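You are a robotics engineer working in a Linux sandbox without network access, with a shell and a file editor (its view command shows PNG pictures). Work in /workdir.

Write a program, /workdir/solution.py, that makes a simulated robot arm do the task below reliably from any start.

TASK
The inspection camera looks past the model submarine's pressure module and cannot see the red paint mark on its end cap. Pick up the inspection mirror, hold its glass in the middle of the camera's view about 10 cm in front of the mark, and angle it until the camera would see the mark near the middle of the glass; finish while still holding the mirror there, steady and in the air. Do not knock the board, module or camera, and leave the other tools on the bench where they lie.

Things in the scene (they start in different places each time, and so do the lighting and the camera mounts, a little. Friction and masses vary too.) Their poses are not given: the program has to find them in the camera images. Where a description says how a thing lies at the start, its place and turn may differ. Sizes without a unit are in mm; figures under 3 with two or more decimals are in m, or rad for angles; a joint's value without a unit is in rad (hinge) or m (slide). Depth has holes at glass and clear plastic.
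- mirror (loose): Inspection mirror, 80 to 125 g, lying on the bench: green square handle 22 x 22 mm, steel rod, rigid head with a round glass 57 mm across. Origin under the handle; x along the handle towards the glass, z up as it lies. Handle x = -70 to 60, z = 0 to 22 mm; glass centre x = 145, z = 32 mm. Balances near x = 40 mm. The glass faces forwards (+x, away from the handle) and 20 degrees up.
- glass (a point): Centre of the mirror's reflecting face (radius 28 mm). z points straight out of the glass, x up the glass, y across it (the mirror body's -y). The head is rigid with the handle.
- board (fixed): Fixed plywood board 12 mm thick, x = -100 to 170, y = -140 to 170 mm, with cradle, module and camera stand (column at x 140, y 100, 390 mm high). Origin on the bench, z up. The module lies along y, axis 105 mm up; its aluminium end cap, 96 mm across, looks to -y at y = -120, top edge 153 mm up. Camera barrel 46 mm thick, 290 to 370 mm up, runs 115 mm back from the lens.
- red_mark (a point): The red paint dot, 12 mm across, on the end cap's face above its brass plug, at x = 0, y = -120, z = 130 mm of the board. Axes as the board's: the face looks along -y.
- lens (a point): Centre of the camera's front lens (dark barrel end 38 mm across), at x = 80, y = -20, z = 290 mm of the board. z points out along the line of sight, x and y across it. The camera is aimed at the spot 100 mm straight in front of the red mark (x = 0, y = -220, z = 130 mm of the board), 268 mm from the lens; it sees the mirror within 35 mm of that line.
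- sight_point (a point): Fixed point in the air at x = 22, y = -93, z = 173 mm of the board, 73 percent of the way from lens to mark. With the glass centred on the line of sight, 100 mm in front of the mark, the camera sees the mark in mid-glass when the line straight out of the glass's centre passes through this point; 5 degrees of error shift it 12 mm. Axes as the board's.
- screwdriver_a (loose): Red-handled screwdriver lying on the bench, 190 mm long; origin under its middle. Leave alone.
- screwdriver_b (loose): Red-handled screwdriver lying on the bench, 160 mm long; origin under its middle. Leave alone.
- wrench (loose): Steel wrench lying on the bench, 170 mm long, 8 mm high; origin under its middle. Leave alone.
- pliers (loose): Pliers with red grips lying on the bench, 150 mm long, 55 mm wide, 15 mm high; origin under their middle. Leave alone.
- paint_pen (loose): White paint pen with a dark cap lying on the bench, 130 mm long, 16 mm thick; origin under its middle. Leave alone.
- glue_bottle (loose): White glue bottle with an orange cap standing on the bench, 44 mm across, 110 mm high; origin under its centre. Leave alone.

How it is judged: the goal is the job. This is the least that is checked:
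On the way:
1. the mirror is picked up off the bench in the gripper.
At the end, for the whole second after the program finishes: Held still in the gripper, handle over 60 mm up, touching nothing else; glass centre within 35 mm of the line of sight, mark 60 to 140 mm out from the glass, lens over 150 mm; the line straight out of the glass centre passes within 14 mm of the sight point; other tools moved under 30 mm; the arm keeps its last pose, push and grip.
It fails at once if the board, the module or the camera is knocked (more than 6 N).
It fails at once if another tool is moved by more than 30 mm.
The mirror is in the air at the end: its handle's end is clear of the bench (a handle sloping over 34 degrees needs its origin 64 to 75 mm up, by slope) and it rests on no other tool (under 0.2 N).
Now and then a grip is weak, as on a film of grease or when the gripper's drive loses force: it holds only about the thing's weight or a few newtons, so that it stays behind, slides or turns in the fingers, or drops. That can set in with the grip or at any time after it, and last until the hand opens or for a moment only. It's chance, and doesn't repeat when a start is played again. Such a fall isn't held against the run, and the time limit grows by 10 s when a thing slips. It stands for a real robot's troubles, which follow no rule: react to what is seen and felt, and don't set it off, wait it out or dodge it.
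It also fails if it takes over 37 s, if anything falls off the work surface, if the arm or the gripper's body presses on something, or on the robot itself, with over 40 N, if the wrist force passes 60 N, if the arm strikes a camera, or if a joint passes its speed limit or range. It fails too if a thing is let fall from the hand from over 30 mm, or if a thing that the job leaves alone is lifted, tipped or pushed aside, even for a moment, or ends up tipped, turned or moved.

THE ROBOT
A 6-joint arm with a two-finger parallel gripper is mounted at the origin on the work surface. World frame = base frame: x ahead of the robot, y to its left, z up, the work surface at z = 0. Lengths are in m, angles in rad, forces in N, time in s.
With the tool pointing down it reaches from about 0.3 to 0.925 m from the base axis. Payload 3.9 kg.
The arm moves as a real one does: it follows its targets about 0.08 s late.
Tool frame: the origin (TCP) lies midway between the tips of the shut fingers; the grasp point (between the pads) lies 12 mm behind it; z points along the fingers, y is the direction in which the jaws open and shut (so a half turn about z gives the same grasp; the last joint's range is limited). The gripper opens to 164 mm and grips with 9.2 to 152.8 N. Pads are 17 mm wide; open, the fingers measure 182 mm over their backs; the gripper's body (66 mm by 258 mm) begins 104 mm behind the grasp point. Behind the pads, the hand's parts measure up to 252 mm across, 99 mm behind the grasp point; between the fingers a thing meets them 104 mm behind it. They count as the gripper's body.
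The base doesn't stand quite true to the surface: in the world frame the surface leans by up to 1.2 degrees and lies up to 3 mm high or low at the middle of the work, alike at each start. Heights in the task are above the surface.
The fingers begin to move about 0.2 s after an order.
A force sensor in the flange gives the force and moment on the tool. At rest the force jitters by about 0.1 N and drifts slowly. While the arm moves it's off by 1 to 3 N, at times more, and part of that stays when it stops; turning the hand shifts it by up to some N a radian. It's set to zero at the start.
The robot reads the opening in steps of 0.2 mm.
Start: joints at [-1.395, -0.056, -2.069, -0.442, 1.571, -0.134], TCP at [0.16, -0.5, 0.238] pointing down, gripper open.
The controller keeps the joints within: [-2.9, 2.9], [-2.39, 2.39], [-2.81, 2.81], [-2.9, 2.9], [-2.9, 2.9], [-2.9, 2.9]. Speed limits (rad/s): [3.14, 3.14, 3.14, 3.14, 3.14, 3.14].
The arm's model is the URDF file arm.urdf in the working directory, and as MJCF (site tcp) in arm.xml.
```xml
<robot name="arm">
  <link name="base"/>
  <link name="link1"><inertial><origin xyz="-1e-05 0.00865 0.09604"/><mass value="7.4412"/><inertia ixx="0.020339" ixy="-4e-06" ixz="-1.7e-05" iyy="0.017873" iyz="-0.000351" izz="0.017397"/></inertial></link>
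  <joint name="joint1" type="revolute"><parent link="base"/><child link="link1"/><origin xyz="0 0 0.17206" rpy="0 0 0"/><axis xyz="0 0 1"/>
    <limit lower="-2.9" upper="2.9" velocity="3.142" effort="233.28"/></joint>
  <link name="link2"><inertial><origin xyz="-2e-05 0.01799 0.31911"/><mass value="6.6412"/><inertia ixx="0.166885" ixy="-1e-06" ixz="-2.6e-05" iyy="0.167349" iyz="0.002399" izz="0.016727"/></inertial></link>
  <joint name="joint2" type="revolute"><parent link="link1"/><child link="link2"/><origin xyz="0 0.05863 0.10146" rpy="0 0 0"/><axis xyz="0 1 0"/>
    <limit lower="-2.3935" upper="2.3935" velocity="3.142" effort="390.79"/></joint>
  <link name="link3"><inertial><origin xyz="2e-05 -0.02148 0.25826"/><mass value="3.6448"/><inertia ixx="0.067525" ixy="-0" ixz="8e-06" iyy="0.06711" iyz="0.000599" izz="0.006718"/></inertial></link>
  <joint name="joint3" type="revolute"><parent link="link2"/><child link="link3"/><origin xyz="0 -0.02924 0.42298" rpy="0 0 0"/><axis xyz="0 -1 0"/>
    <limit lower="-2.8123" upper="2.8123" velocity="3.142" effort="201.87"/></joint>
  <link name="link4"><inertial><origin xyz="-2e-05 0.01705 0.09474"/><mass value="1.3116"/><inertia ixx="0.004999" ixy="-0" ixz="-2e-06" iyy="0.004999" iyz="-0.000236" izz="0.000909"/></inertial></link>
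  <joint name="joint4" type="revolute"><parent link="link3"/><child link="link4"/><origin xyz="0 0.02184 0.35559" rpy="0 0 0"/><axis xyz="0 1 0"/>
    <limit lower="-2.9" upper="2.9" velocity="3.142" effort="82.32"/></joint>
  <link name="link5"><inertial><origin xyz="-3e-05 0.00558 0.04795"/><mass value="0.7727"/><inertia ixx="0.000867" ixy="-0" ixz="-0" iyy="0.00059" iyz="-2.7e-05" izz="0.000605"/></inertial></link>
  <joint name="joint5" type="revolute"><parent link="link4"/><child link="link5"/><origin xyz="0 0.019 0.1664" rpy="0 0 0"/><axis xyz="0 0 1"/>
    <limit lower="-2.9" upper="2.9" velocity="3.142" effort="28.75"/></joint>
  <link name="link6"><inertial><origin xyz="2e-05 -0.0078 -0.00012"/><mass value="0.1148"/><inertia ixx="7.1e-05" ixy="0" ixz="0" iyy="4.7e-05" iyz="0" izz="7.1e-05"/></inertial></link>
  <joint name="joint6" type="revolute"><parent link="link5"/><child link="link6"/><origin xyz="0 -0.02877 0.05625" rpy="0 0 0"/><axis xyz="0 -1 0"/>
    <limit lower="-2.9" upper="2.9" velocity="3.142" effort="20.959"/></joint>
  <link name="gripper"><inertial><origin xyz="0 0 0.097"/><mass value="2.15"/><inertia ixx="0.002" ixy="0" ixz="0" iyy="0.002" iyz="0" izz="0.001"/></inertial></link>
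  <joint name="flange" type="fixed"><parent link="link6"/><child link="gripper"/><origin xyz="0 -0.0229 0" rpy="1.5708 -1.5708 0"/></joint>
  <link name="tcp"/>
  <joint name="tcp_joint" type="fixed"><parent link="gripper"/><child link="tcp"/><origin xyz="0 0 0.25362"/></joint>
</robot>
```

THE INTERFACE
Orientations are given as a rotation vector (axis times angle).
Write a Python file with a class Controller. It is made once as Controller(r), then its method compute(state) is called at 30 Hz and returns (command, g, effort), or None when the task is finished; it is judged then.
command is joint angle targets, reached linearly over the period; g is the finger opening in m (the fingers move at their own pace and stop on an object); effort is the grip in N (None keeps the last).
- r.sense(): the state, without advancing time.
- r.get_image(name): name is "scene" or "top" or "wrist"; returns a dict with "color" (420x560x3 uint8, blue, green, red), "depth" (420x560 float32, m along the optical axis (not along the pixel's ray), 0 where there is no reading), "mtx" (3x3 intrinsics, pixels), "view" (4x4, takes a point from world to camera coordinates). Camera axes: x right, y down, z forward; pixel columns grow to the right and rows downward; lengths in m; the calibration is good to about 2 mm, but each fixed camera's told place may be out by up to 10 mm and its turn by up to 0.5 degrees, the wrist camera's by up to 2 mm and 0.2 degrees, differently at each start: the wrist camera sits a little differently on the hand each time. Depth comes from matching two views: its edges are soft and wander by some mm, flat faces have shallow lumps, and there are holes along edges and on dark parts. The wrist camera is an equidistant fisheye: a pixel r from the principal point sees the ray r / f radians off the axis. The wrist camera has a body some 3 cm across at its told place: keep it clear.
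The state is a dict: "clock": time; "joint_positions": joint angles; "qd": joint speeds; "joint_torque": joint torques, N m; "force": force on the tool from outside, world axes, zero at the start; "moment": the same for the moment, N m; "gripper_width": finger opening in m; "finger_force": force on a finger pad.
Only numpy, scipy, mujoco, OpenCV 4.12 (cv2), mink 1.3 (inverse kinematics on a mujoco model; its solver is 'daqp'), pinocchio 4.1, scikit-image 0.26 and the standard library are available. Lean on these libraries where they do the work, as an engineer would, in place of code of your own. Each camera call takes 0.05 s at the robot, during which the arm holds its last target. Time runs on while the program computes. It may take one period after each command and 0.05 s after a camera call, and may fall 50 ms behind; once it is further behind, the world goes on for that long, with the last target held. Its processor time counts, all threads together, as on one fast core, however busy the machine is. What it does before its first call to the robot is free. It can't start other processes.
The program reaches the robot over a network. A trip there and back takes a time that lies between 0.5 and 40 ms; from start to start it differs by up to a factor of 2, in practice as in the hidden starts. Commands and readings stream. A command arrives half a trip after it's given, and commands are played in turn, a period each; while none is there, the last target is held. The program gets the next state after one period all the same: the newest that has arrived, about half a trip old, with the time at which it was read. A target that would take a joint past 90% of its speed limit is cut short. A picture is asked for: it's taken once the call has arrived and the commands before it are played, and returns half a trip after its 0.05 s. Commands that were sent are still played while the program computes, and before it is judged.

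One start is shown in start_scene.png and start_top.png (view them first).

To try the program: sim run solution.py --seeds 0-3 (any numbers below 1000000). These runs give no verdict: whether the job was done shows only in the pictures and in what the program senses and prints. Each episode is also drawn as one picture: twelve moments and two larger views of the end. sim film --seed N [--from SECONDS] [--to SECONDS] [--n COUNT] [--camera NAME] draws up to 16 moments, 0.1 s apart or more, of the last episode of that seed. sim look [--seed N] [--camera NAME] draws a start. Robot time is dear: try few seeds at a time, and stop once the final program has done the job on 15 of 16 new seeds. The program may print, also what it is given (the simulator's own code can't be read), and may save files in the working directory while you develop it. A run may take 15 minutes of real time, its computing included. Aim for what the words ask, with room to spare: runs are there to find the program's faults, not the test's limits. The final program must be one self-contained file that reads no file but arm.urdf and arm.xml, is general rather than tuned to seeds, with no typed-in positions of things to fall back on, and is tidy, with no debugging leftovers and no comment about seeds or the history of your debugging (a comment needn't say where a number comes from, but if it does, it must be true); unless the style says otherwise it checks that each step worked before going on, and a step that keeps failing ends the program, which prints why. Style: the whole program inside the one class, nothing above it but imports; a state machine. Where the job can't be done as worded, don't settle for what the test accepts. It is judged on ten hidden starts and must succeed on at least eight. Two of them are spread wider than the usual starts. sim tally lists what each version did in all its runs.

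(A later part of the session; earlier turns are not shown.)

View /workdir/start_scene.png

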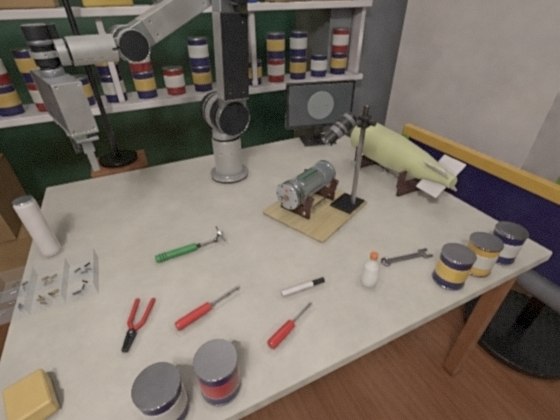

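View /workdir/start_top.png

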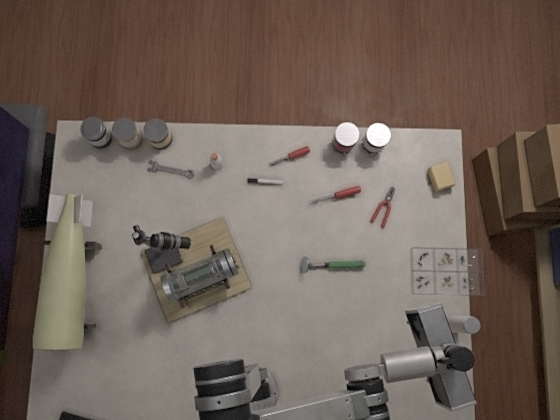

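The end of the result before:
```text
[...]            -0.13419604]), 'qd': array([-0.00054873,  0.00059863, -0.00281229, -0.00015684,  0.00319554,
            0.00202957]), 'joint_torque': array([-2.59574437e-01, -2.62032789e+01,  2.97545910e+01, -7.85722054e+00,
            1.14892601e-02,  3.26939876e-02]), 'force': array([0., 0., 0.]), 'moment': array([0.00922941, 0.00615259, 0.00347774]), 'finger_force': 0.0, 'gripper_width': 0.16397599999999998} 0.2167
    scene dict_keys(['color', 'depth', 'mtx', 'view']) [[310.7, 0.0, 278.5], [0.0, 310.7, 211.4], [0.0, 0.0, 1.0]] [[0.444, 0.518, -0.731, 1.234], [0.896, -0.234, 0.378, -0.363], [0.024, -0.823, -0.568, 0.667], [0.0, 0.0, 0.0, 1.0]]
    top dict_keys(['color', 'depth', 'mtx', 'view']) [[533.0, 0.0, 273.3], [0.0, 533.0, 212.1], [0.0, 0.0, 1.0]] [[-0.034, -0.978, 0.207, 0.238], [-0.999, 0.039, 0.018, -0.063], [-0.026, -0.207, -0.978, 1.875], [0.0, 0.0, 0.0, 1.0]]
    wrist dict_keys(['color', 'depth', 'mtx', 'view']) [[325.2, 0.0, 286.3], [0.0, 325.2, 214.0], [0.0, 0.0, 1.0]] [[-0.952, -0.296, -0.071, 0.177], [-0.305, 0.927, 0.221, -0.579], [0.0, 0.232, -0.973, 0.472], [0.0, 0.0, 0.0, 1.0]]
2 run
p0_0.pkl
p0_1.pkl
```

```bash
cd /workdir; cat > dev/v.py <<'E'
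import numpy as np, cv2, pickle, mujoco
def cloud(im,fish):
    h,w=im['depth'].shape; K=im['mtx']
    u,v=np.meshgrid(np.arange(w),np.arange(h))
    x=(u-K[0,2])/K[0,0]; y=(v-K[1,2])/K[1,1]
    if fish:
        r=np.hypot(x,y)+1e-9; s=np.tan(np.minimum(r,1.5))/r; x=x*s;y=y*s
    P=np.stack([x,y,np.ones_like(x)],-1)*im['depth'][...,None]
    T=np.linalg.inv(im['view'])
    return P@T[:3,:3].T+T[:3,3]
def hmap(im,fish,lo=-0.02,hi=0.2):
    P=cloud(im,fish)
    g=cv2.applyColorMap((np.clip((P[...,2]-lo)/(hi-lo),0,1)*255).astype(np.uint8),cv2.COLORMAP_TURBO)
    g[im['depth']==0]=0
    return g
E
python -c "
import sys; sys.path.insert(0,'dev')
from v import *
d=pickle.load(open('data/p0_0.pkl','rb'))
cv2.imwrite('m.png',np.vstack([np.hstack([d[k]['color'] for k in ('scene','top','wrist')]),np.hstack([hmap(d[k],k=='wrist',-.03,.12) for k in ('scene','top','wrist')])]))
m=mujoco.MjModel.from_xml_path('arm.xml');dd=mujoco.MjData(m);dd.qpos[:]=d['state']['joint_positions'];mujoco.mj_forward(m,dd)
T=np.eye(4);T[:3,:3]=dd.site_xmat[0].reshape(3,3);T[:3,3]=dd.site_xpos[0]
print(T.round(3));print((np.linalg.inv(T)@np.linalg.inv(d['wrist']['view'])).round(4))
for k in ('scene','top','wrist'):
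    P=cloud(d[k],k=='wrist').reshape(-1,3); P=P[(abs(P[:,2])<.04)&(P[:,0]>0.0)&(P[:,0]<.8)&(abs(P[:,1])<.6)]
    for _ in range(6):
        A=np.c_[P[:,:2],np.ones(len(P))];c=np.linalg.lstsq(A,P[:,2],rcond=None)[0];e=P[:,2]-A@c;P=P[abs(e)<2.5*e.std()]
    print(k,c,e.std())
"
```

View /workdir/m.png

```text
[[ 0.305 -0.952 -0.     0.16 ]
 [-0.952 -0.305  0.001 -0.5  ]
 [-0.001 -0.    -1.     0.238]
 [ 0.     0.     0.     1.   ]]
[[-2.000e-04 -9.731e-01 -2.305e-01  8.040e-02]
 [ 1.000e+00 -4.000e-04  6.000e-04  8.400e-03]
 [-7.000e-04 -2.305e-01  9.731e-01 -2.344e-01]
 [ 0.000e+00  0.000e+00  0.000e+00  1.000e+00]]
scene [-0.00128224  0.01971508  0.01510033] 0.0016076020773919954
top [0.00416846 0.0158179  0.00121799] 0.005393053392771716
wrist [0.00642221 0.01265922 0.0031743 ] 0.0008478112607350505
```

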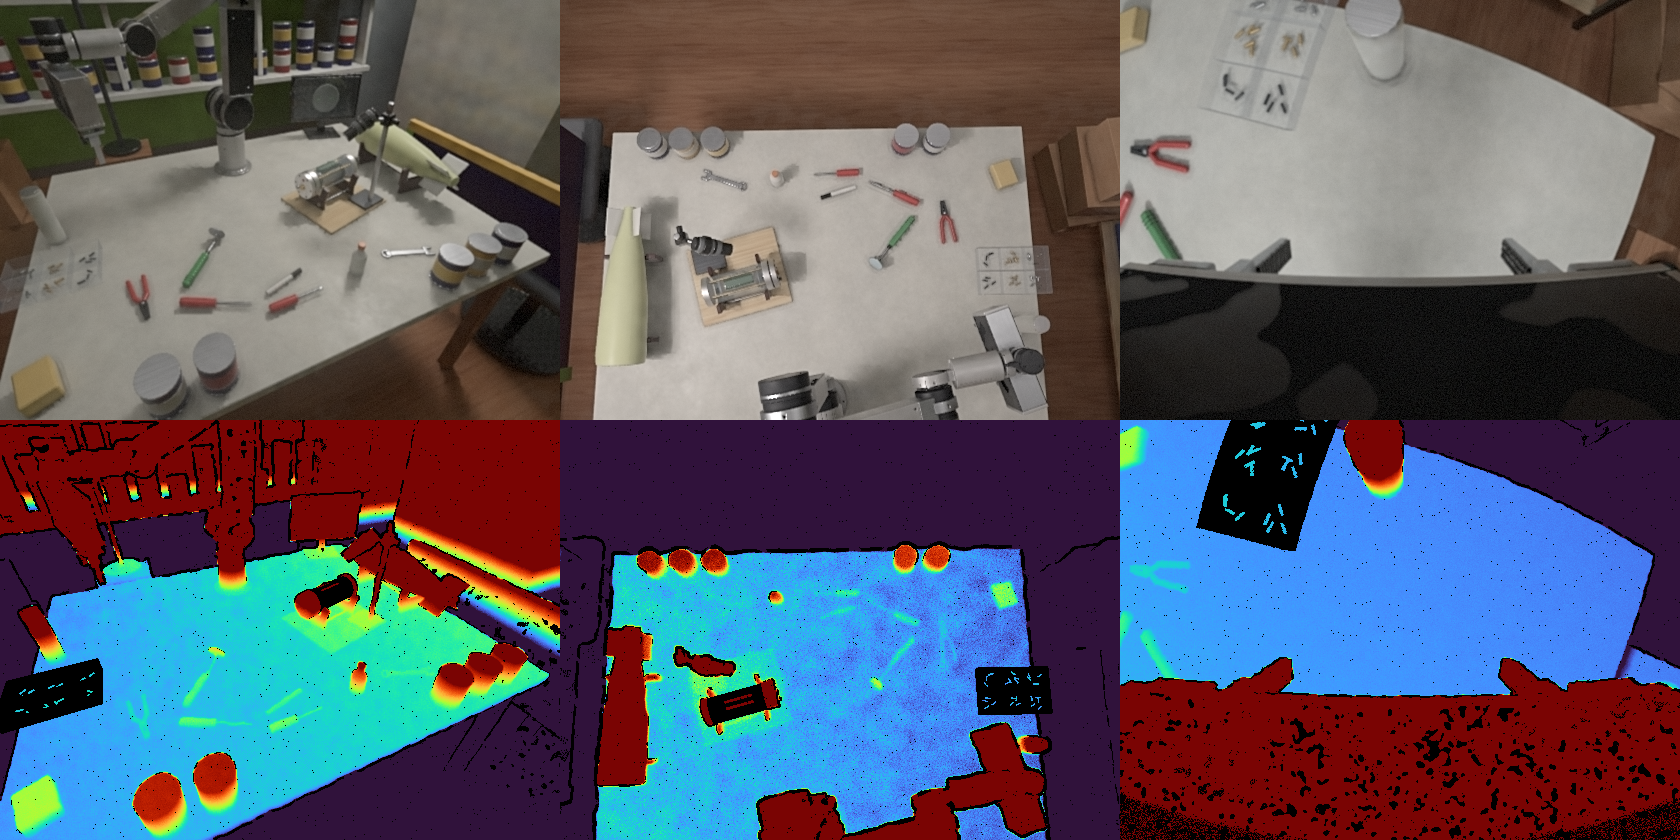

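```bash
cd /workdir; cat > dev/probe1.py <<'E'
import numpy as np, pickle, time, os, mujoco, mink, sys, cv2
from scipy.spatial.transform import Rotation as R
sys.path.insert(0,'/workdir/dev')
from v import cloud
def pose(p,yaw,tilt=0,pitch=0):
    T=np.eye(4);T[:3,:3]=(R.from_euler('z',yaw,degrees=True)*R.from_euler('x',180+tilt,degrees=True)*R.from_euler('y',pitch,degrees=True)).as_matrix();T[:3,3]=p;return T
class Controller:
    def __init__(s, r):
        s.r=r; s.m=mujoco.MjModel.from_xml_path('/workdir/arm.xml'); s.c=mink.Configuration(s.m)
        s.t=mink.FrameTask('tcp','site',1.,1.); s.gen=s.run(); s.out={}; s.g=0.164; s.log=[]
    def ik(s,T,q):
        s.c.update(q); s.t.set_target(mink.SE3.from_matrix(T))
        for i in range(60):
            v=mink.solve_ik(s.c,[s.t],1.,'daqp',1e-6); v*=min(1,.4/(abs(v).max()+1e-12)); s.c.integrate_inplace(v,1.)
            if abs(v).max()<1e-5:break
        return s.c.q.copy()
    def go(s,T,d):
        q1=s.ik(T,s.q);q0=s.q; n=int(d*30)
        for i in range(1,n+1):
            u=i/n; s.q=q0+(q1-q0)*(10*u**3-15*u**4+6*u**5); yield
        for i in range(8): yield
        print('err',(s.st['joint_positions']-s.q).round(4),s.q.round(2),s.st['force'].round(2),s.st['moment'].round(3),s.st['gripper_width'],s.st['finger_force'])
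    def snap(s,k,cam='wrist'):
        s.out[k]=s.r.get_image(cam); s.out[k]['q']=s.r.sense()['joint_positions']
    def run(s):
        s.q=s.st['joint_positions'].copy()
        im=s.r.get_image('top');P=cloud(im,False);h=cv2.cvtColor(im['color'],cv2.COLOR_BGR2HSV)
        m=(h[...,0]>45)&(h[...,0]<85)&(h[...,1]>80)&(abs(P[...,2])<.05)&(P[...,1]<0)&(P[...,0]>.3)
        G=P[m];c=G.mean(0);a=np.linalg.svd(G[:,:2]-c[:2],full_matrices=False)[2][0];a*=np.sign(a[1]);yaw=np.degrees(np.arctan2(a[1],a[0]));print(c,yaw)
        s.g=.05
        yield from s.go(pose([.36,.07,.30],5,tilt=35),1.8); s.snap('board')
        yield from s.go(pose([*(c[:2]+a*.09),.17],yaw-180),1.5); s.snap('m1')
        yield from s.go(pose([*(c[:2]+a*.17),.07],yaw-180),1.); s.snap('m2')
        yield from s.go(pose([*(c[:2]+a*.045),.09],yaw-180),1.); s.snap('m3')
        im=s.out['m3'];P=cloud(im,True);h=cv2.cvtColor(im['color'],cv2.COLOR_BGR2HSV)
        m=(h[...,0]>45)&(h[...,0]<85)&(h[...,1]>80)&(abs(P[...,2])<.05)&(im['depth']>0)
        G=P[m];c=G.mean(0);b=np.linalg.svd(G[:,:2]-c[:2],full_matrices=False)[2][0];a=b*np.sign(a@b);yaw=np.degrees(np.arctan2(a[1],a[0]));print(c,yaw)
        z=np.percentile(G[:,2],70)
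        yield from s.go(pose([*(c[:2]+a*.045),z-.017],yaw-180),1.); s.snap('m4')
        s.g=0
        for i in range(25): yield; print(round(s.st['clock'],2),s.st['gripper_width'],round(s.st['finger_force'],1),s.st['force'].round(1))
        s.snap('m5')
        yield from s.go(pose([*(c[:2]+a*.045),.11],yaw-180),1.); s.snap('m6'); s.snap('m6s','scene')
        pickle.dump(s.out,open('/workdir/data/p1.pkl','wb'))
    def compute(s, st):
        s.st=st
        try: next(s.gen)
        except StopIteration: return None
        return s.q,s.g,40.
E
sim run dev/probe1.py --seeds 0; python -c "
import sys; sys.path.insert(0,'dev')
from v import *
d=pickle.load(open('data/p1.pkl','rb'))
cv2.imwrite('m.png',np.vstack([np.hstack([d[k]['color'] for k in ('board','m1','m2')]),np.hstack([hmap(d[k],True,-.01,.16 if k=='board' else .07) for k in ('board','m1','m2')]),np.hstack([d[k]['color'] for k in ('m3','m5','m6')])]))"
```

View /workdir/m.png

```text
seed 0: stopped at 0.07 s: the program stopped with an error, or used up its computing time (0.07 s)
  peaks (forces smoothed over 0.04 s; joint_speed as a share of its limit): {'wrist_N': 0.03, 'joint_speed': 0.0}
  printed:
    /workdir/dev/probe1.py:29: RuntimeWarning: Mean of empty slice.
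      G=P[m];c=G.mean(0);a=np.linalg.svd(G[:,:2]-c[:2],full_matrices=False)[2][0];a*=np.sign(a[1]);yaw=np.degrees(np.arctan2(a[1],a[0]));print(c,yaw)
    numpy/_core/_methods.py:136: RuntimeWarning: invalid value encountered in divide
      ret = um.true_divide(
    Traceback (most recent call last):
      File "/workdir/dev/probe1.py", line 47, in compute
        try: next(s.gen)
             ~~~~^^^^^^^
      File "/workdir/dev/probe1.py", line 29, in run
        G=P[m];c=G.mean(0);a=np.linalg.svd(G[:,:2]-c[:2],full_matrices=False)[2][0];a*=np.sign(a[1]);yaw=np.degrees(np.arctan2(a[1],a[0]));print(c,yaw)
                             ~~~~~~~~~~~~~~~~~~~~~~~~~~~~~~~~~~~~~~~~~~~~~~~~~~~^^^
    IndexError: index 0 is out of bounds for axis 0 with size 0
1 run
Traceback (most recent call last):
  File "<string>", line 4, in <module>
    d=pickle.load(open('data/p1.pkl','rb'))
                  ~~~~^^^^^^^^^^^^^^^^^^^^
FileNotFoundError: [Errno 2] No such file or directory: 'data/p1.pkl'
```

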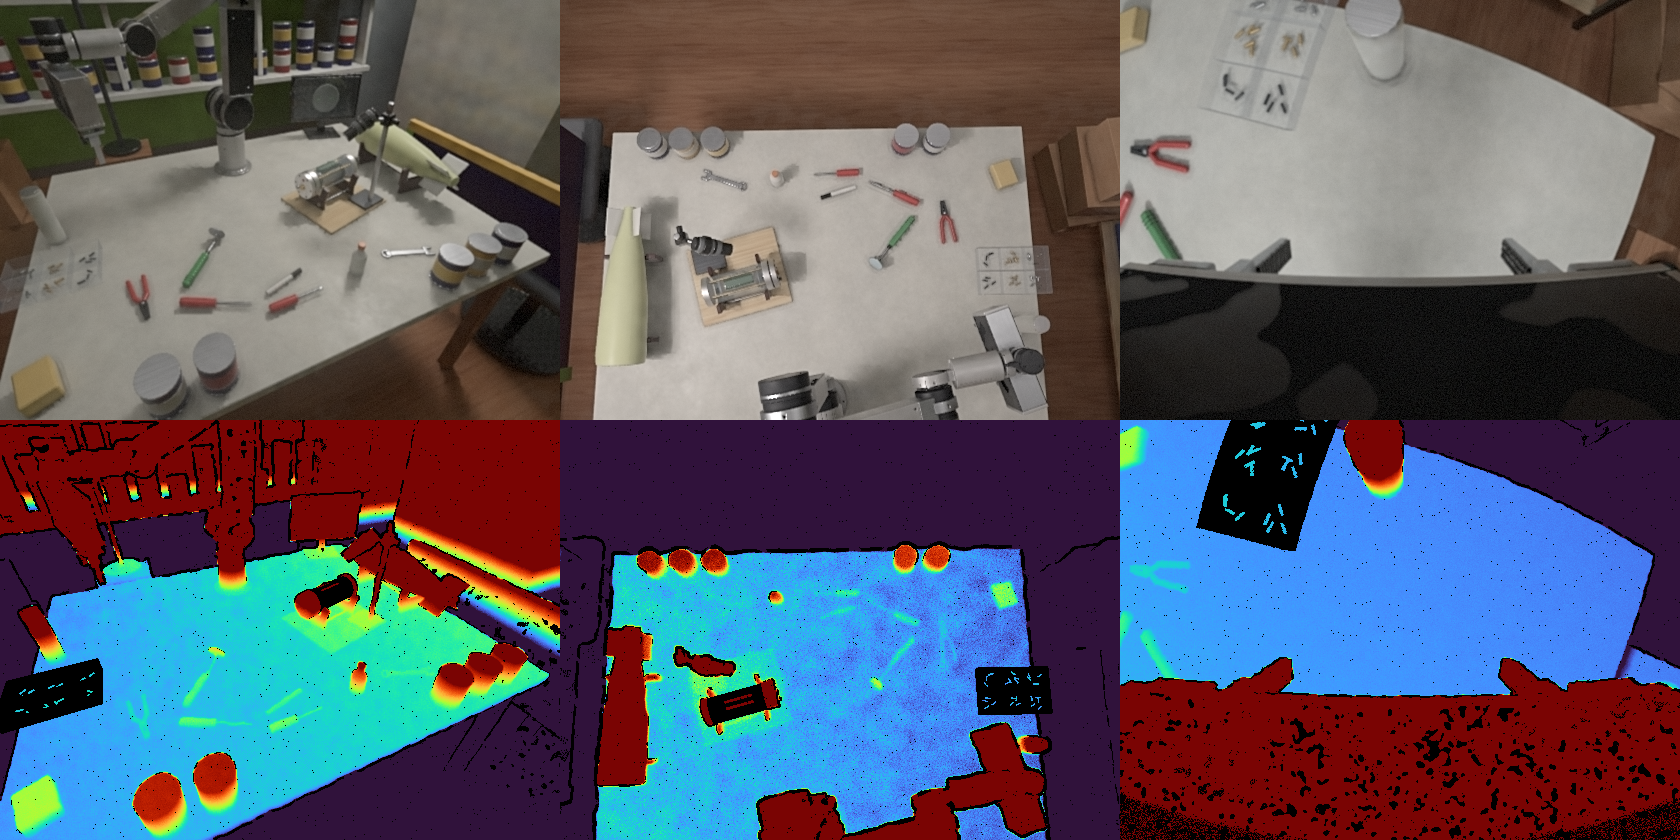

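```bash
cd /workdir; python -c "
import sys; sys.path.insert(0,'dev')
from v import *
for i in (0,1):
  d=pickle.load(open(f'data/p0_{i}.pkl','rb'))
  for k in ('top','scene'):
    im=d[k];P=cloud(im,False);h=cv2.cvtColor(im['color'],cv2.COLOR_BGR2HSV)
    m=(h[...,0]>45)&(h[...,0]<85)&(h[...,1]>60)&(abs(P[...,2])<.06)&(P[...,0]>.2)
    print(k,m.sum(),np.percentile(h[m],[5,50,95],axis=0).tolist(),np.median(P[m],0))
d=pickle.load(open(f'data/p0_0.pkl','rb'));im=d['top'];P=cloud(im,False)
print(P[277,215],P[290,145],P[238,122],P[262,318],P[225,350])
"
```

```text
top 69 [[56.0, 61.0, 80.60000000000001], [61.0, 64.0, 126.0], [62.0, 67.0, 131.0]] [ 0.55971099 -0.28065979  0.01850989]
scene 205 [[55.0, 61.2, 90.0], [58.0, 67.0, 111.0], [60.0, 73.0, 127.0]] [ 0.56905836 -0.29390907  0.0293103 ]
top 67 [[56.0, 61.0, 67.3], [59.0, 63.0, 97.0], [61.0, 66.0, 108.69999999999999]] [ 0.45920683 -0.38636599  0.00806185]
scene 341 [[53.0, 67.0, 56.0], [58.0, 88.0, 82.0], [60.0, 98.0, 95.0]] [ 0.48019247 -0.41059247  0.00911513]
[0.40702587 0.13788383 0.13453803] [0.36900646 0.35618986 0.16294988] [0.50276524 0.37142068 0.3743092 ] [ 0.45734597 -0.20224142  0.04173185] [ 0.58813901 -0.32189433  0.00995786]
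```

```bash
cd /workdir; sed -i 's/(h\[...,1\]>80)/(h[...,1]>40)/' dev/probe1.py; sim run dev/probe1.py --seeds 0; python -c "
import sys; sys.path.insert(0,'dev')
from v import *
d=pickle.load(open('data/p1.pkl','rb'))
cv2.imwrite('m.png',np.vstack([np.hstack([d[k]['color'] for k in ('board','m1','m2')]),np.hstack([hmap(d[k],True,-.01,.16 if k=='board' else .07) for k in ('board','m1','m2')]),np.hstack([d[k]['color'] for k in ('m3','m5','m6')])]))"
```

View /workdir/m.png

```text
seed 0: ran (11.67 s)
  peaks (forces smoothed over 0.04 s; joint_speed as a share of its limit): {'wrist_N': 2.51, 'joint_speed': 0.37}
  printed:
    [ 0.56521997 -0.28837891  0.0180114 ] 139.17585112888017
    err [-0.0002  0.0001  0.     -0.0001 -0.0001  0.    ] [-0.45 -0.44 -2.1   0.26  2.09 -0.63] [-12.37  -6.85   2.71] [-1.459  0.149  0.326] 0.050058 0.0
    err [ 0.0003 -0.0003  0.0001  0.0002  0.0002 -0.0001] [-0.56  0.1  -2.14 -0.66  1.57  0.15] [-6.33 -0.3  -0.25] [0.003 0.202 0.033] 0.050058 0.0
    err [-0.0003 -0.      0.0003  0.     -0.0001 -0.    ] [-0.54  0.18 -2.47 -1.08  1.57  0.18] [-6.   -0.61 -0.03] [-0.021  0.203  0.021] 0.050058 0.0
    err [ 0.0003 -0.     -0.0004 -0.0001 -0.0001  0.0002] [-0.57  0.34 -2.12 -0.89  1.57  0.14] [-6.3  -0.34  0.03] [-0.002  0.215  0.025] 0.050058 0.0
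    [ 0.56362074 -0.2895939   0.02312331] 140.03868474759807
    err [-0.     -0.0001  0.0003  0.     -0.0001 -0.    ] [-0.58  0.54 -2.18 -1.15  1.57  0.12] [-6.25 -0.49 -0.06] [-0.014  0.203  0.036] 0.050058 0.0
    8.08 0.050058 0.0 [-5.9 -0.3  0. ]
    8.12 0.050058 0.0 [-6.2 -0.3  0.1]
    8.15 0.050058 0.0 [-6.1 -0.2  0.1]
    8.18 0.050058 0.0 [-6.  -0.4  0. ]
    8.22 0.050058 0.0 [-6.2 -0.4  0.2]
    8.25 0.050058 0.0 [-6.1 -0.5  0.3]
    8.28 0.04944 0.0 [-6.2 -0.4  0. ]
    8.32 0.046762 0.0 [-6.1 -0.3  0.1]
    8.35 0.042848 0.0 [-6.2 -0.5  0.4]
    8.38 0.038522 0.0 [-6.2 -0.3  0.1]
    8.42 0.033784 0.0 [-6.1 -0.4  0.1]
    8.45 0.029046 0.0 [-6.1 -0.3  0.3]
    8.48 0.024102 0.0 [-6.1 -0.4  0.2]
    8.52 0.02163 40.0 [-5.6 -0.  -0. ]
    8.55 0.02163 40.0 [-6.3 -0.3 -0. ]
    8.58 0.02163 40.0 [-6.1 -0.2  0. ]
    8.62 0.02163 40.0 [-6.2 -0.6  0.1]
    8.65 0.02163 40.0 [-6.  -0.5 -0.1]
    8.68 0.02163 40.0 [-6.2 -0.3 -0. ]
    8.72 0.02163 40.0 [-6.1 -0.4  0.1]
    8.75 0.02163 40.0 [-6.2 -0.4 -0.1]
    8.78 0.02163 40.0 [-6.  -0.3 -0. ]
    8.82 0.02163 40.0 [-6.3 -0.3 -0.2]
    8.85 0.02163 40.0 [-6.  -0.4 -0. ]
    8.88 0.02163 40.0 [-6.1 -0.4 -0.1]
    err [-0.      0.0003 -0.0004 -0.0001 -0.0001 -0.    ] [-0.58  0.3  -2.11 -0.83  1.57  0.12] [-6.53 -0.6  -1.15] [-0.015  0.207  0.027] 0.02163 39.969279170036316
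seed 0 drawn, picture: /workdir/pics/film_4_0.png
1 run
```

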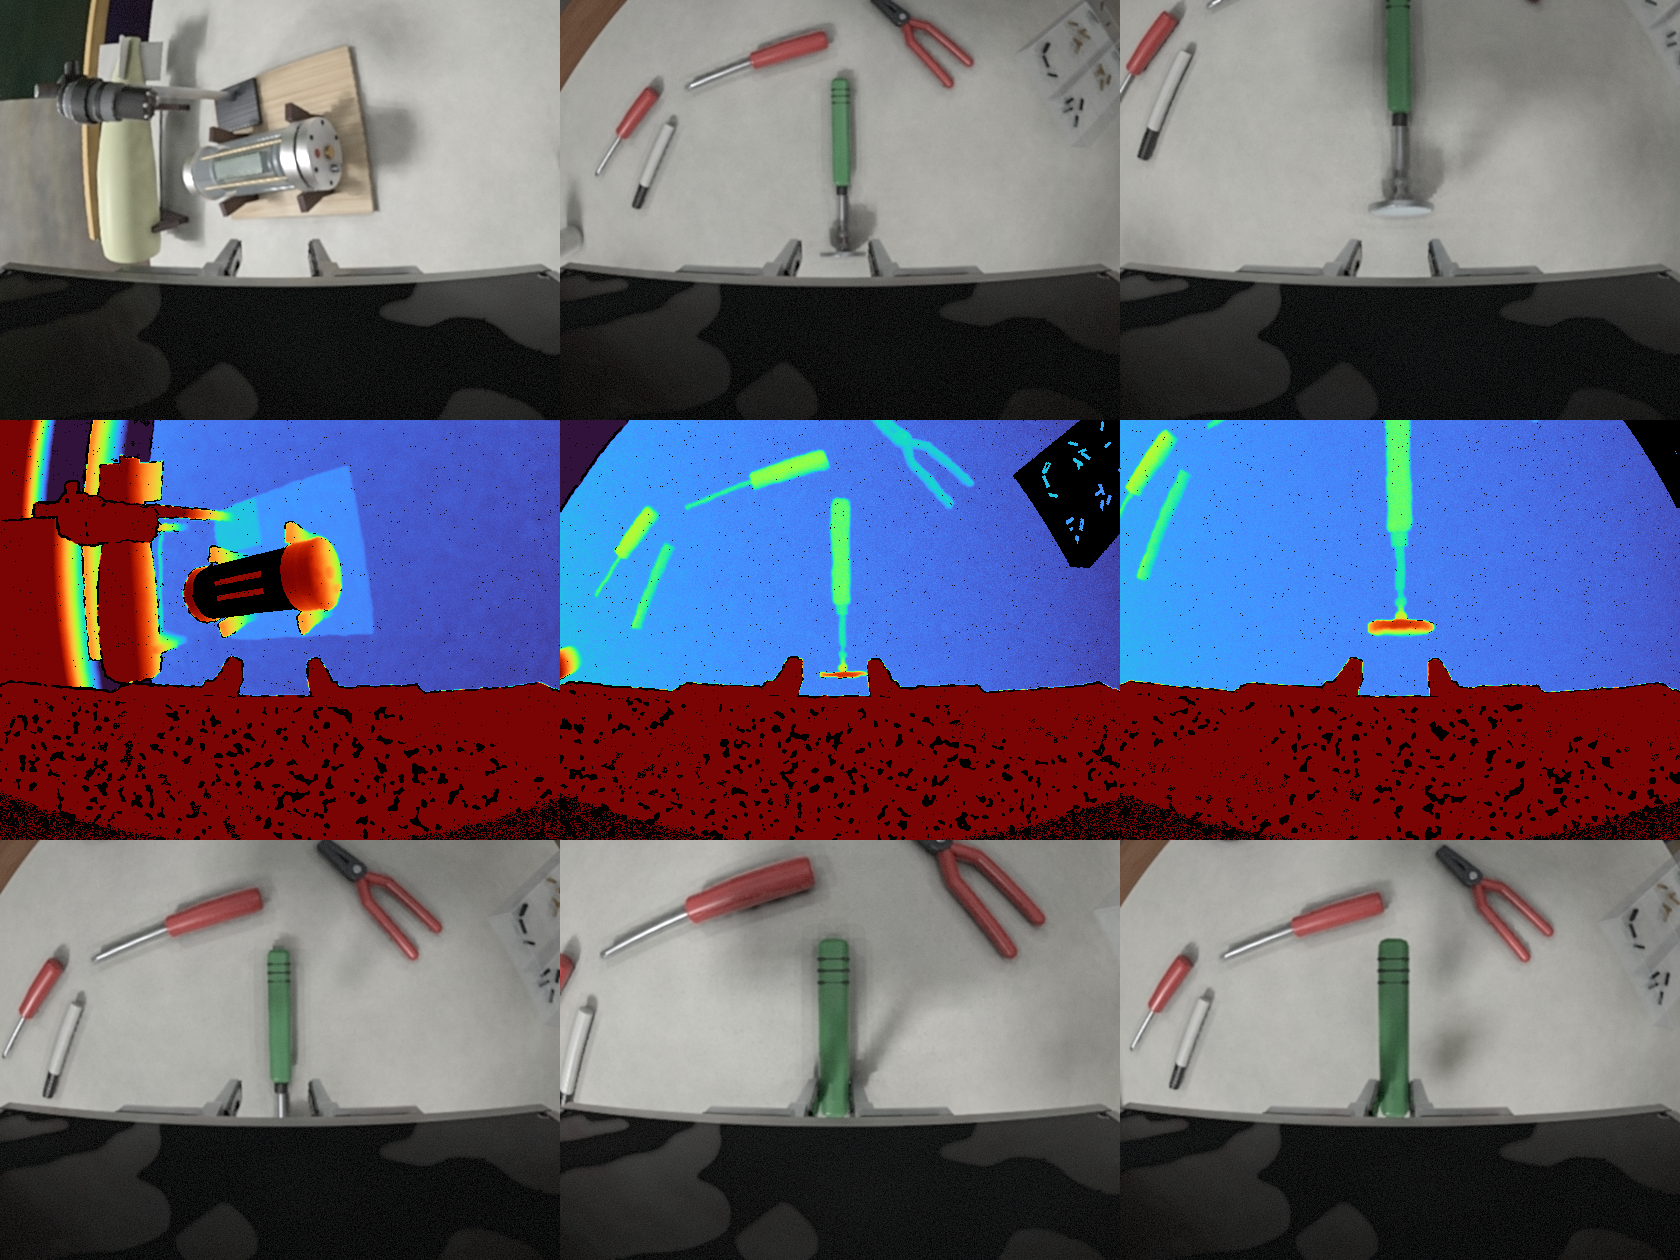

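```bash
cd /workdir; cat > dev/a1.py <<'E'
import sys; sys.path.insert(0,'dev')
from v import *
d=pickle.load(open('data/p1.pkl','rb'))
def plane(P):
    P=P.reshape(-1,3);P=P[(abs(P[:,2])<.03)&(np.linalg.norm(P,axis=1)>.2)]
    for _ in range(8):
        A=np.c_[P[:,:2],np.ones(len(P))];c=np.linalg.lstsq(A,P[:,2],rcond=None)[0];e=P[:,2]-A@c;P=P[abs(e)<2.5*e.std()]
    return c,e.std()
for k in ('board','m1','m2','m3','m4','m6'): print(k,plane(cloud(d[k],True)))
def draw(Q,C,ax,rng,sc):
    W=int((rng[1]-rng[0])*sc);H=int((rng[3]-rng[2])*sc);im=np.full((H,W,3),255,np.uint8)
    for x in np.arange(np.ceil(rng[0]/10)*10,rng[1],10): cv2.line(im,(int((x-rng[0])*sc),0),(int((x-rng[0])*sc),H),(230,230,230) if x%50 else (150,150,255))
    for x in np.arange(np.ceil(rng[2]/10)*10,rng[3],10): cv2.line(im,(0,H-int((x-rng[2])*sc)),(W,H-int((x-rng[2])*sc)),(230,230,230) if x%50 else (150,150,255))
    for q,c in zip(Q*1000,C): cv2.circle(im,(int((q[ax[0]]-rng[0])*sc),H-int((q[ax[1]]-rng[2])*sc)),1,tuple(int(x) for x in c),-1)
    return im
if __name__=='__main__':
  out=[]
  for k in ('m1','m2','m3','m5'):
    P=cloud(d[k],True);c,_=plane(P);P[...,2]-=P[...,:2]@c[:2]+c[2]
    a=np.radians(140.04);R=np.array([[np.cos(a),-np.sin(a),0],[np.sin(a),np.cos(a),0],[0,0,1]])
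    Q=(P-[0.56362,-0.28959,0])@R+[-.005,0,0]
    m=(abs(Q[...,1])<.04)&(Q[...,0]>-.09)&(Q[...,0]<.18)&(Q[...,2]>.003)&(Q[...,2]<.08)&(d[k]['depth']>0)
    out.append(np.hstack([draw(Q[m],d[k]['color'][m],(0,2),(-90,180,-5,75),3.3),draw(Q[m],d[k]['color'][m],(0,1),(-90,180,-40,40),3.3)]))
  cv2.imwrite('m.png',np.vstack(out))
  cv2.imwrite('m2.png',np.hstack([cv2.resize(d['board']['color'][30:240,170:390],None,fx=4,fy=4,interpolation=cv2.INTER_CUBIC),cv2.resize(d['m6']['color'][80:290,200:350],None,fx=4,fy=4,interpolation=cv2.INTER_CUBIC)]))
E
python dev/a1.py
```

View /workdir/m.png

View /workdir/m2.png

View /workdir/pics/film_4_0.png

```text
board (array([0.00698434, 0.01460739, 0.00274767]), np.float64(0.0010020774932777239))
m1 (array([0.00717615, 0.01419539, 0.00253481]), np.float64(0.0007827663844337579))
m2 (array([0.00722447, 0.01428158, 0.00247252]), np.float64(0.00069691562445154))
m3 (array([0.00719269, 0.01420347, 0.00221258]), np.float64(0.0007157151696387618))
m4 (array([0.00713962, 0.01420874, 0.00205478]), np.float64(0.0006593704710204806))
m6 (array([0.00714451, 0.0142424 , 0.00231147]), np.float64(0.0007313347603446039))
```

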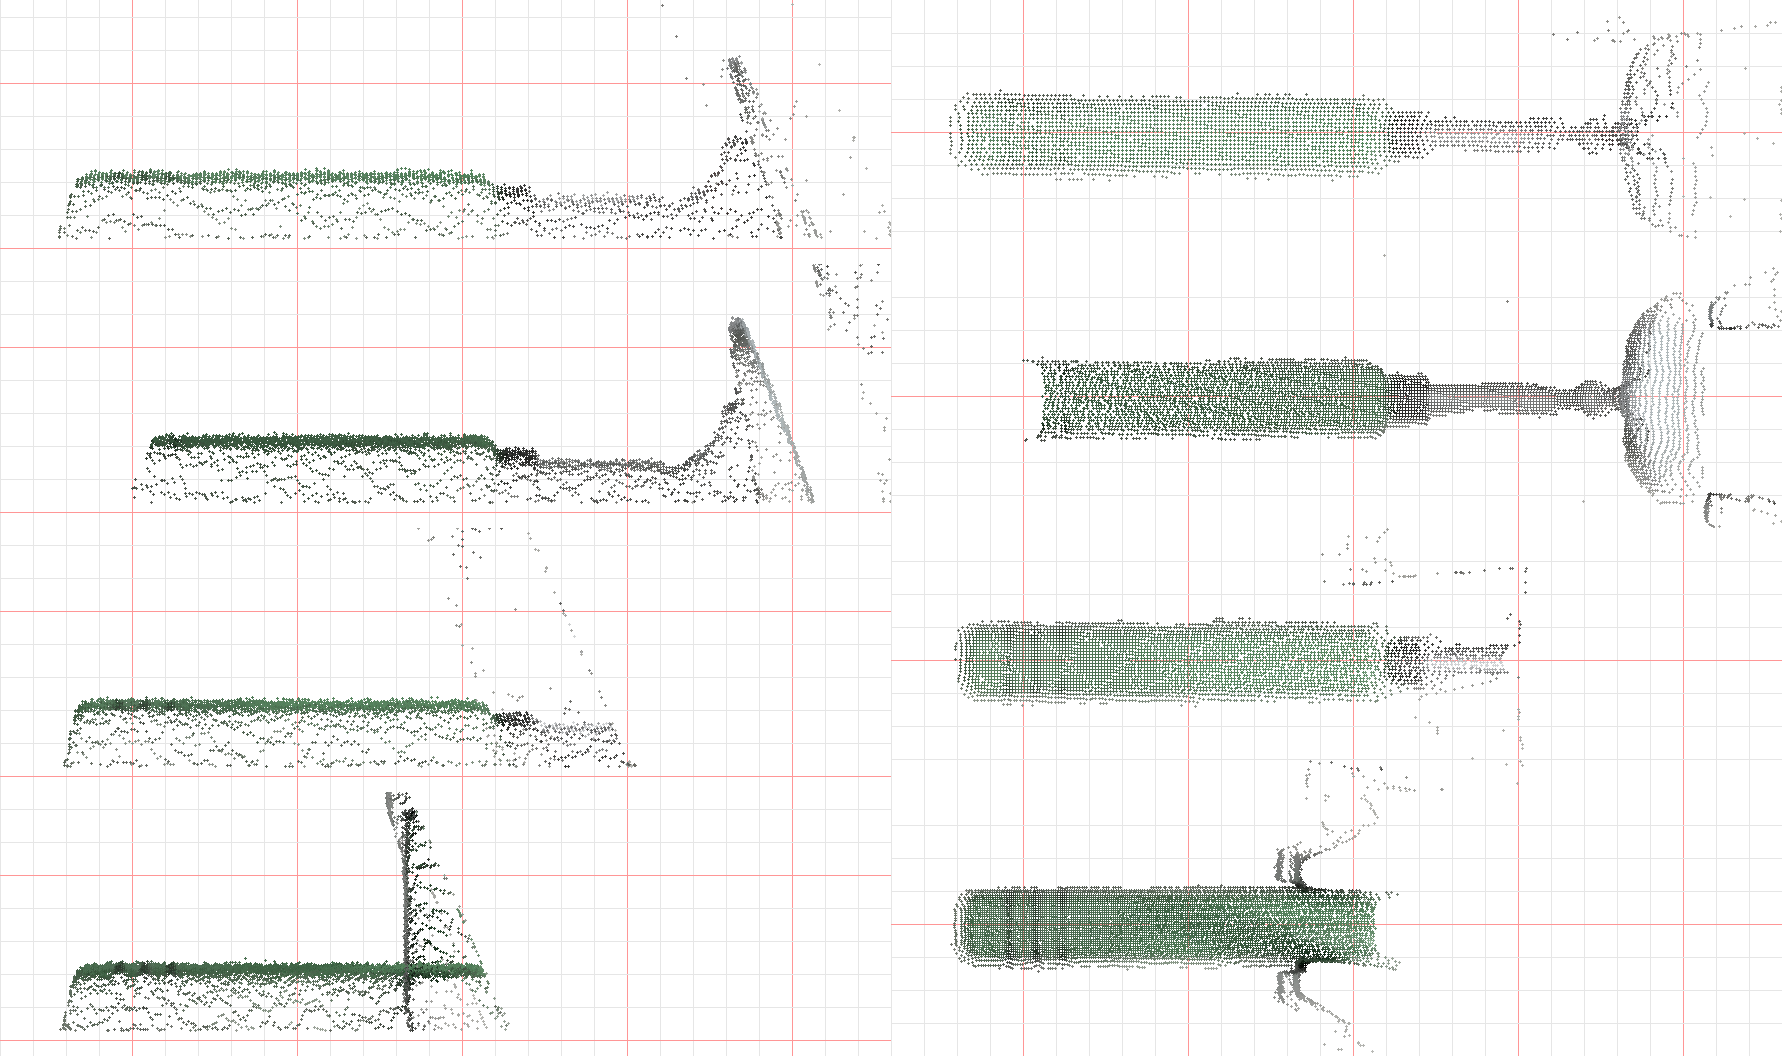

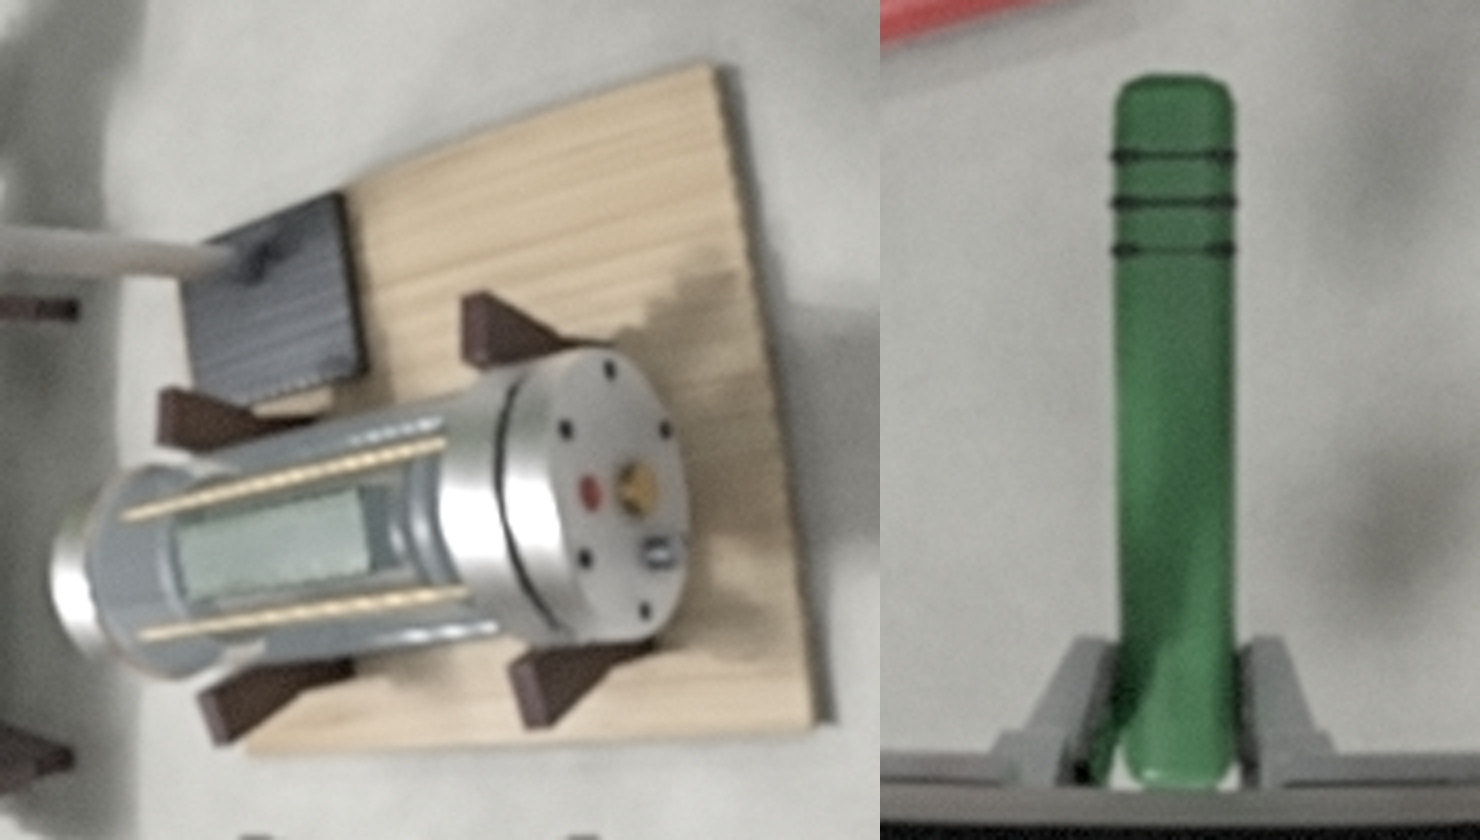

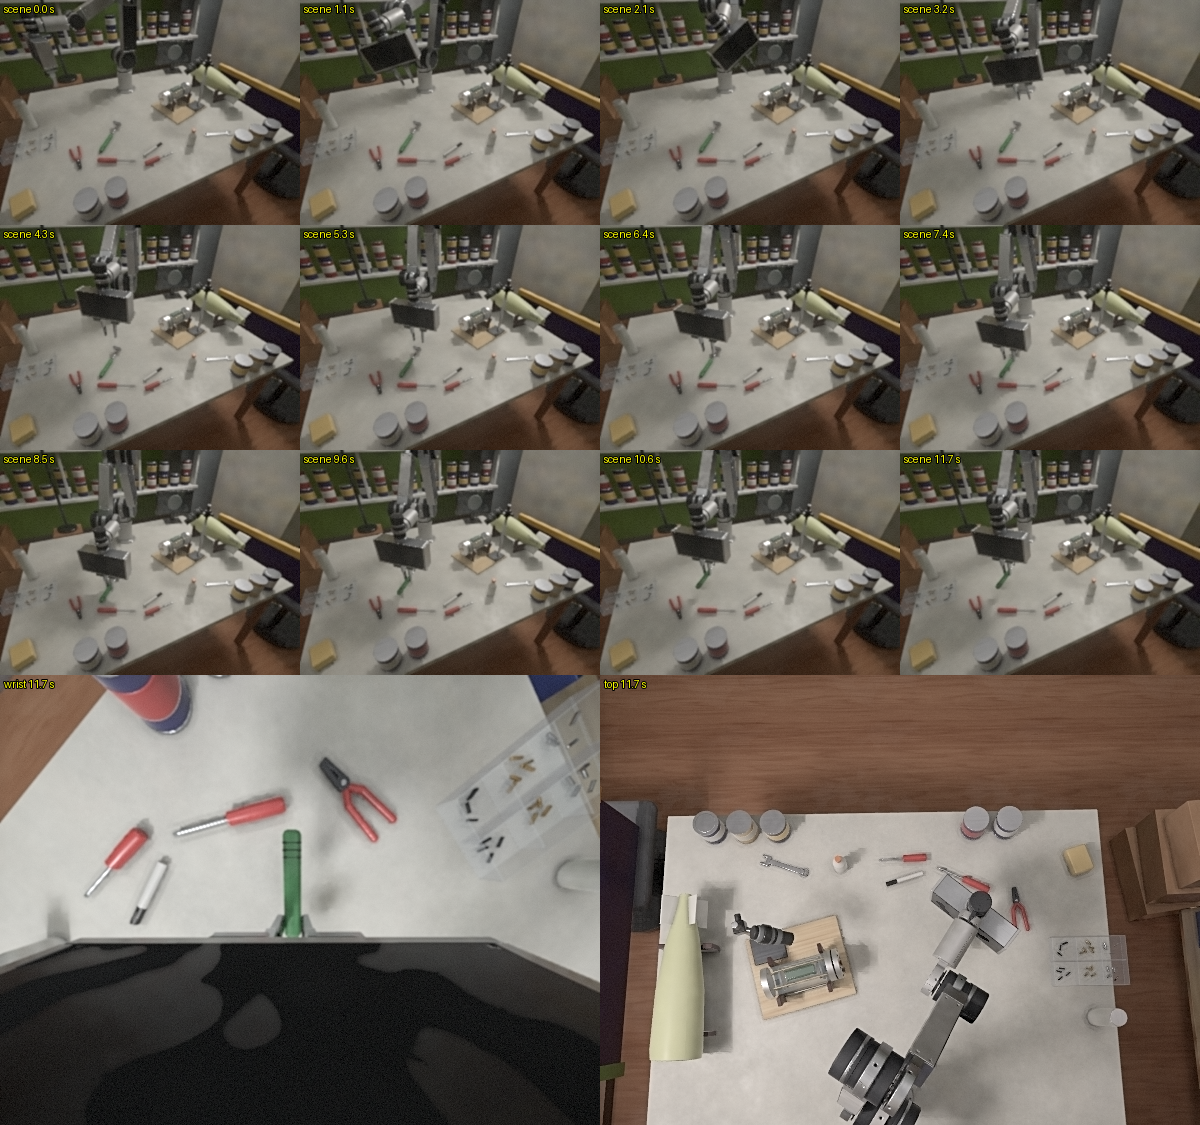

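```bash
cd /workdir; cat > dev/a2.py <<'E'
from a1 import *
im=d['board'];P=cloud(im,True);c,_=plane(P);P[...,2]-=P[...,:2]@c[:2]+c[2]
C=im['color'].astype(float);red=(C[...,2]-C[...,:2].max(-1))/(C[...,2]+10)
m=(red>.25)&(abs(P[...,2]-.13)<.02);print(m.sum(),P[m].mean(0),red[m].max(),np.argwhere(m).mean(0))
print(red[148:160,312:324].round(2)); print(red[148:160,324:336].round(2))
mk=P[m].mean(0)
col=P[(P[...,2]>.08)&(P[...,2]<.2)&(abs(np.linalg.norm(P[...,:2]-mk[:2],axis=-1)-.26)<.03)&(P[...,0]>mk[0]+.05)];v=np.median(col,0)-mk
a=np.arctan2(v[1],v[0])-np.arctan2(.22,.14);print(np.degrees(a))
R=np.array([[np.cos(a),-np.sin(a),0],[np.sin(a),np.cos(a),0],[0,0,1]])
Q=(P-mk*[1,1,0])@R+[0,-.12,0]
m=(abs(Q[...,0]-.03)<.18)&(abs(Q[...,1])<.2)&(Q[...,2]>.006)&(im['depth']>.26)
cv2.imwrite('m.png',np.hstack([draw(Q[m],im['color'][m]*.7,(0,1),(-130,200,-200,220),2),draw(Q[m],im['color'][m]*.7,(1,2),(-170,200,0,420),2),draw(Q[m],im['color'][m]*.7,(0,2),(-70,200,0,420),2)]))
E
python dev/a2.py
```

View /workdir/m.png

```text
board (array([0.00698434, 0.01460739, 0.00274767]), np.float64(0.0010020774932777239))
m1 (array([0.00717615, 0.01419539, 0.00253481]), np.float64(0.0007827663844337579))
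m2 (array([0.00722447, 0.01428158, 0.00247252]), np.float64(0.00069691562445154))
m3 (array([0.00719269, 0.01420347, 0.00221258]), np.float64(0.0007157151696387618))
m4 (array([0.00713962, 0.01420874, 0.00205478]), np.float64(0.0006593704710204806))
m6 (array([0.00714451, 0.0142424 , 0.00231147]), np.float64(0.0007313347603446039))
17 [0.41791495 0.13133717 0.13087052] 0.34545454545454546 [152.76470588 317.29411765]
[[0.02 0.03 0.04 0.07 0.1  0.1  0.1  0.08 0.06 0.05 0.04 0.06]
 [0.02 0.03 0.06 0.11 0.16 0.18 0.15 0.12 0.09 0.07 0.06 0.06]
 [0.02 0.04 0.08 0.15 0.24 0.26 0.22 0.16 0.11 0.09 0.08 0.07]
 [0.02 0.05 0.11 0.19 0.29 0.32 0.29 0.2  0.15 0.11 0.08 0.08]
 [0.03 0.06 0.11 0.21 0.31 0.34 0.31 0.24 0.16 0.11 0.08 0.08]
 [0.02 0.05 0.11 0.2  0.3  0.35 0.33 0.26 0.18 0.12 0.09 0.08]
 [0.02 0.05 0.1  0.18 0.3  0.34 0.33 0.26 0.17 0.12 0.09 0.08]
 [0.02 0.04 0.08 0.14 0.23 0.31 0.31 0.23 0.16 0.1  0.08 0.07]
 [0.02 0.03 0.06 0.1  0.17 0.24 0.25 0.18 0.13 0.09 0.06 0.06]
 [0.01 0.02 0.04 0.06 0.11 0.14 0.16 0.13 0.09 0.07 0.05 0.04]
 [0.01 0.02 0.02 0.04 0.06 0.08 0.08 0.08 0.07 0.05 0.04 0.03]
 [0.01 0.01 0.02 0.02 0.04 0.04 0.05 0.05 0.04 0.03 0.03 0.03]]
[[0.06 0.09 0.14 0.16 0.14 0.13 0.13 0.13 0.11 0.1  0.07 0.06]
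 [0.08 0.12 0.14 0.15 0.16 0.14 0.14 0.14 0.12 0.11 0.08 0.06]
 [0.09 0.11 0.15 0.16 0.14 0.15 0.14 0.15 0.13 0.11 0.09 0.07]
 [0.09 0.11 0.12 0.13 0.14 0.15 0.15 0.14 0.14 0.12 0.09 0.07]
 [0.1  0.1  0.12 0.13 0.13 0.14 0.14 0.14 0.13 0.12 0.09 0.07]
 [0.09 0.11 0.11 0.12 0.13 0.14 0.14 0.15 0.14 0.12 0.1  0.08]
 [0.1  0.1  0.12 0.13 0.14 0.14 0.14 0.14 0.13 0.12 0.09 0.07]
 [0.08 0.1  0.13 0.15 0.14 0.15 0.13 0.13 0.12 0.11 0.09 0.06]
 [0.07 0.08 0.11 0.14 0.15 0.14 0.12 0.12 0.11 0.1  0.08 0.06]
 [0.05 0.06 0.09 0.12 0.13 0.15 0.12 0.1  0.09 0.08 0.07 0.05]
 [0.04 0.05 0.06 0.08 0.09 0.1  0.09 0.09 0.08 0.07 0.05 0.04]
 [0.04 0.03 0.04 0.05 0.06 0.06 0.06 0.06 0.05 0.05 0.04 0.04]]
14.850630271144414
```

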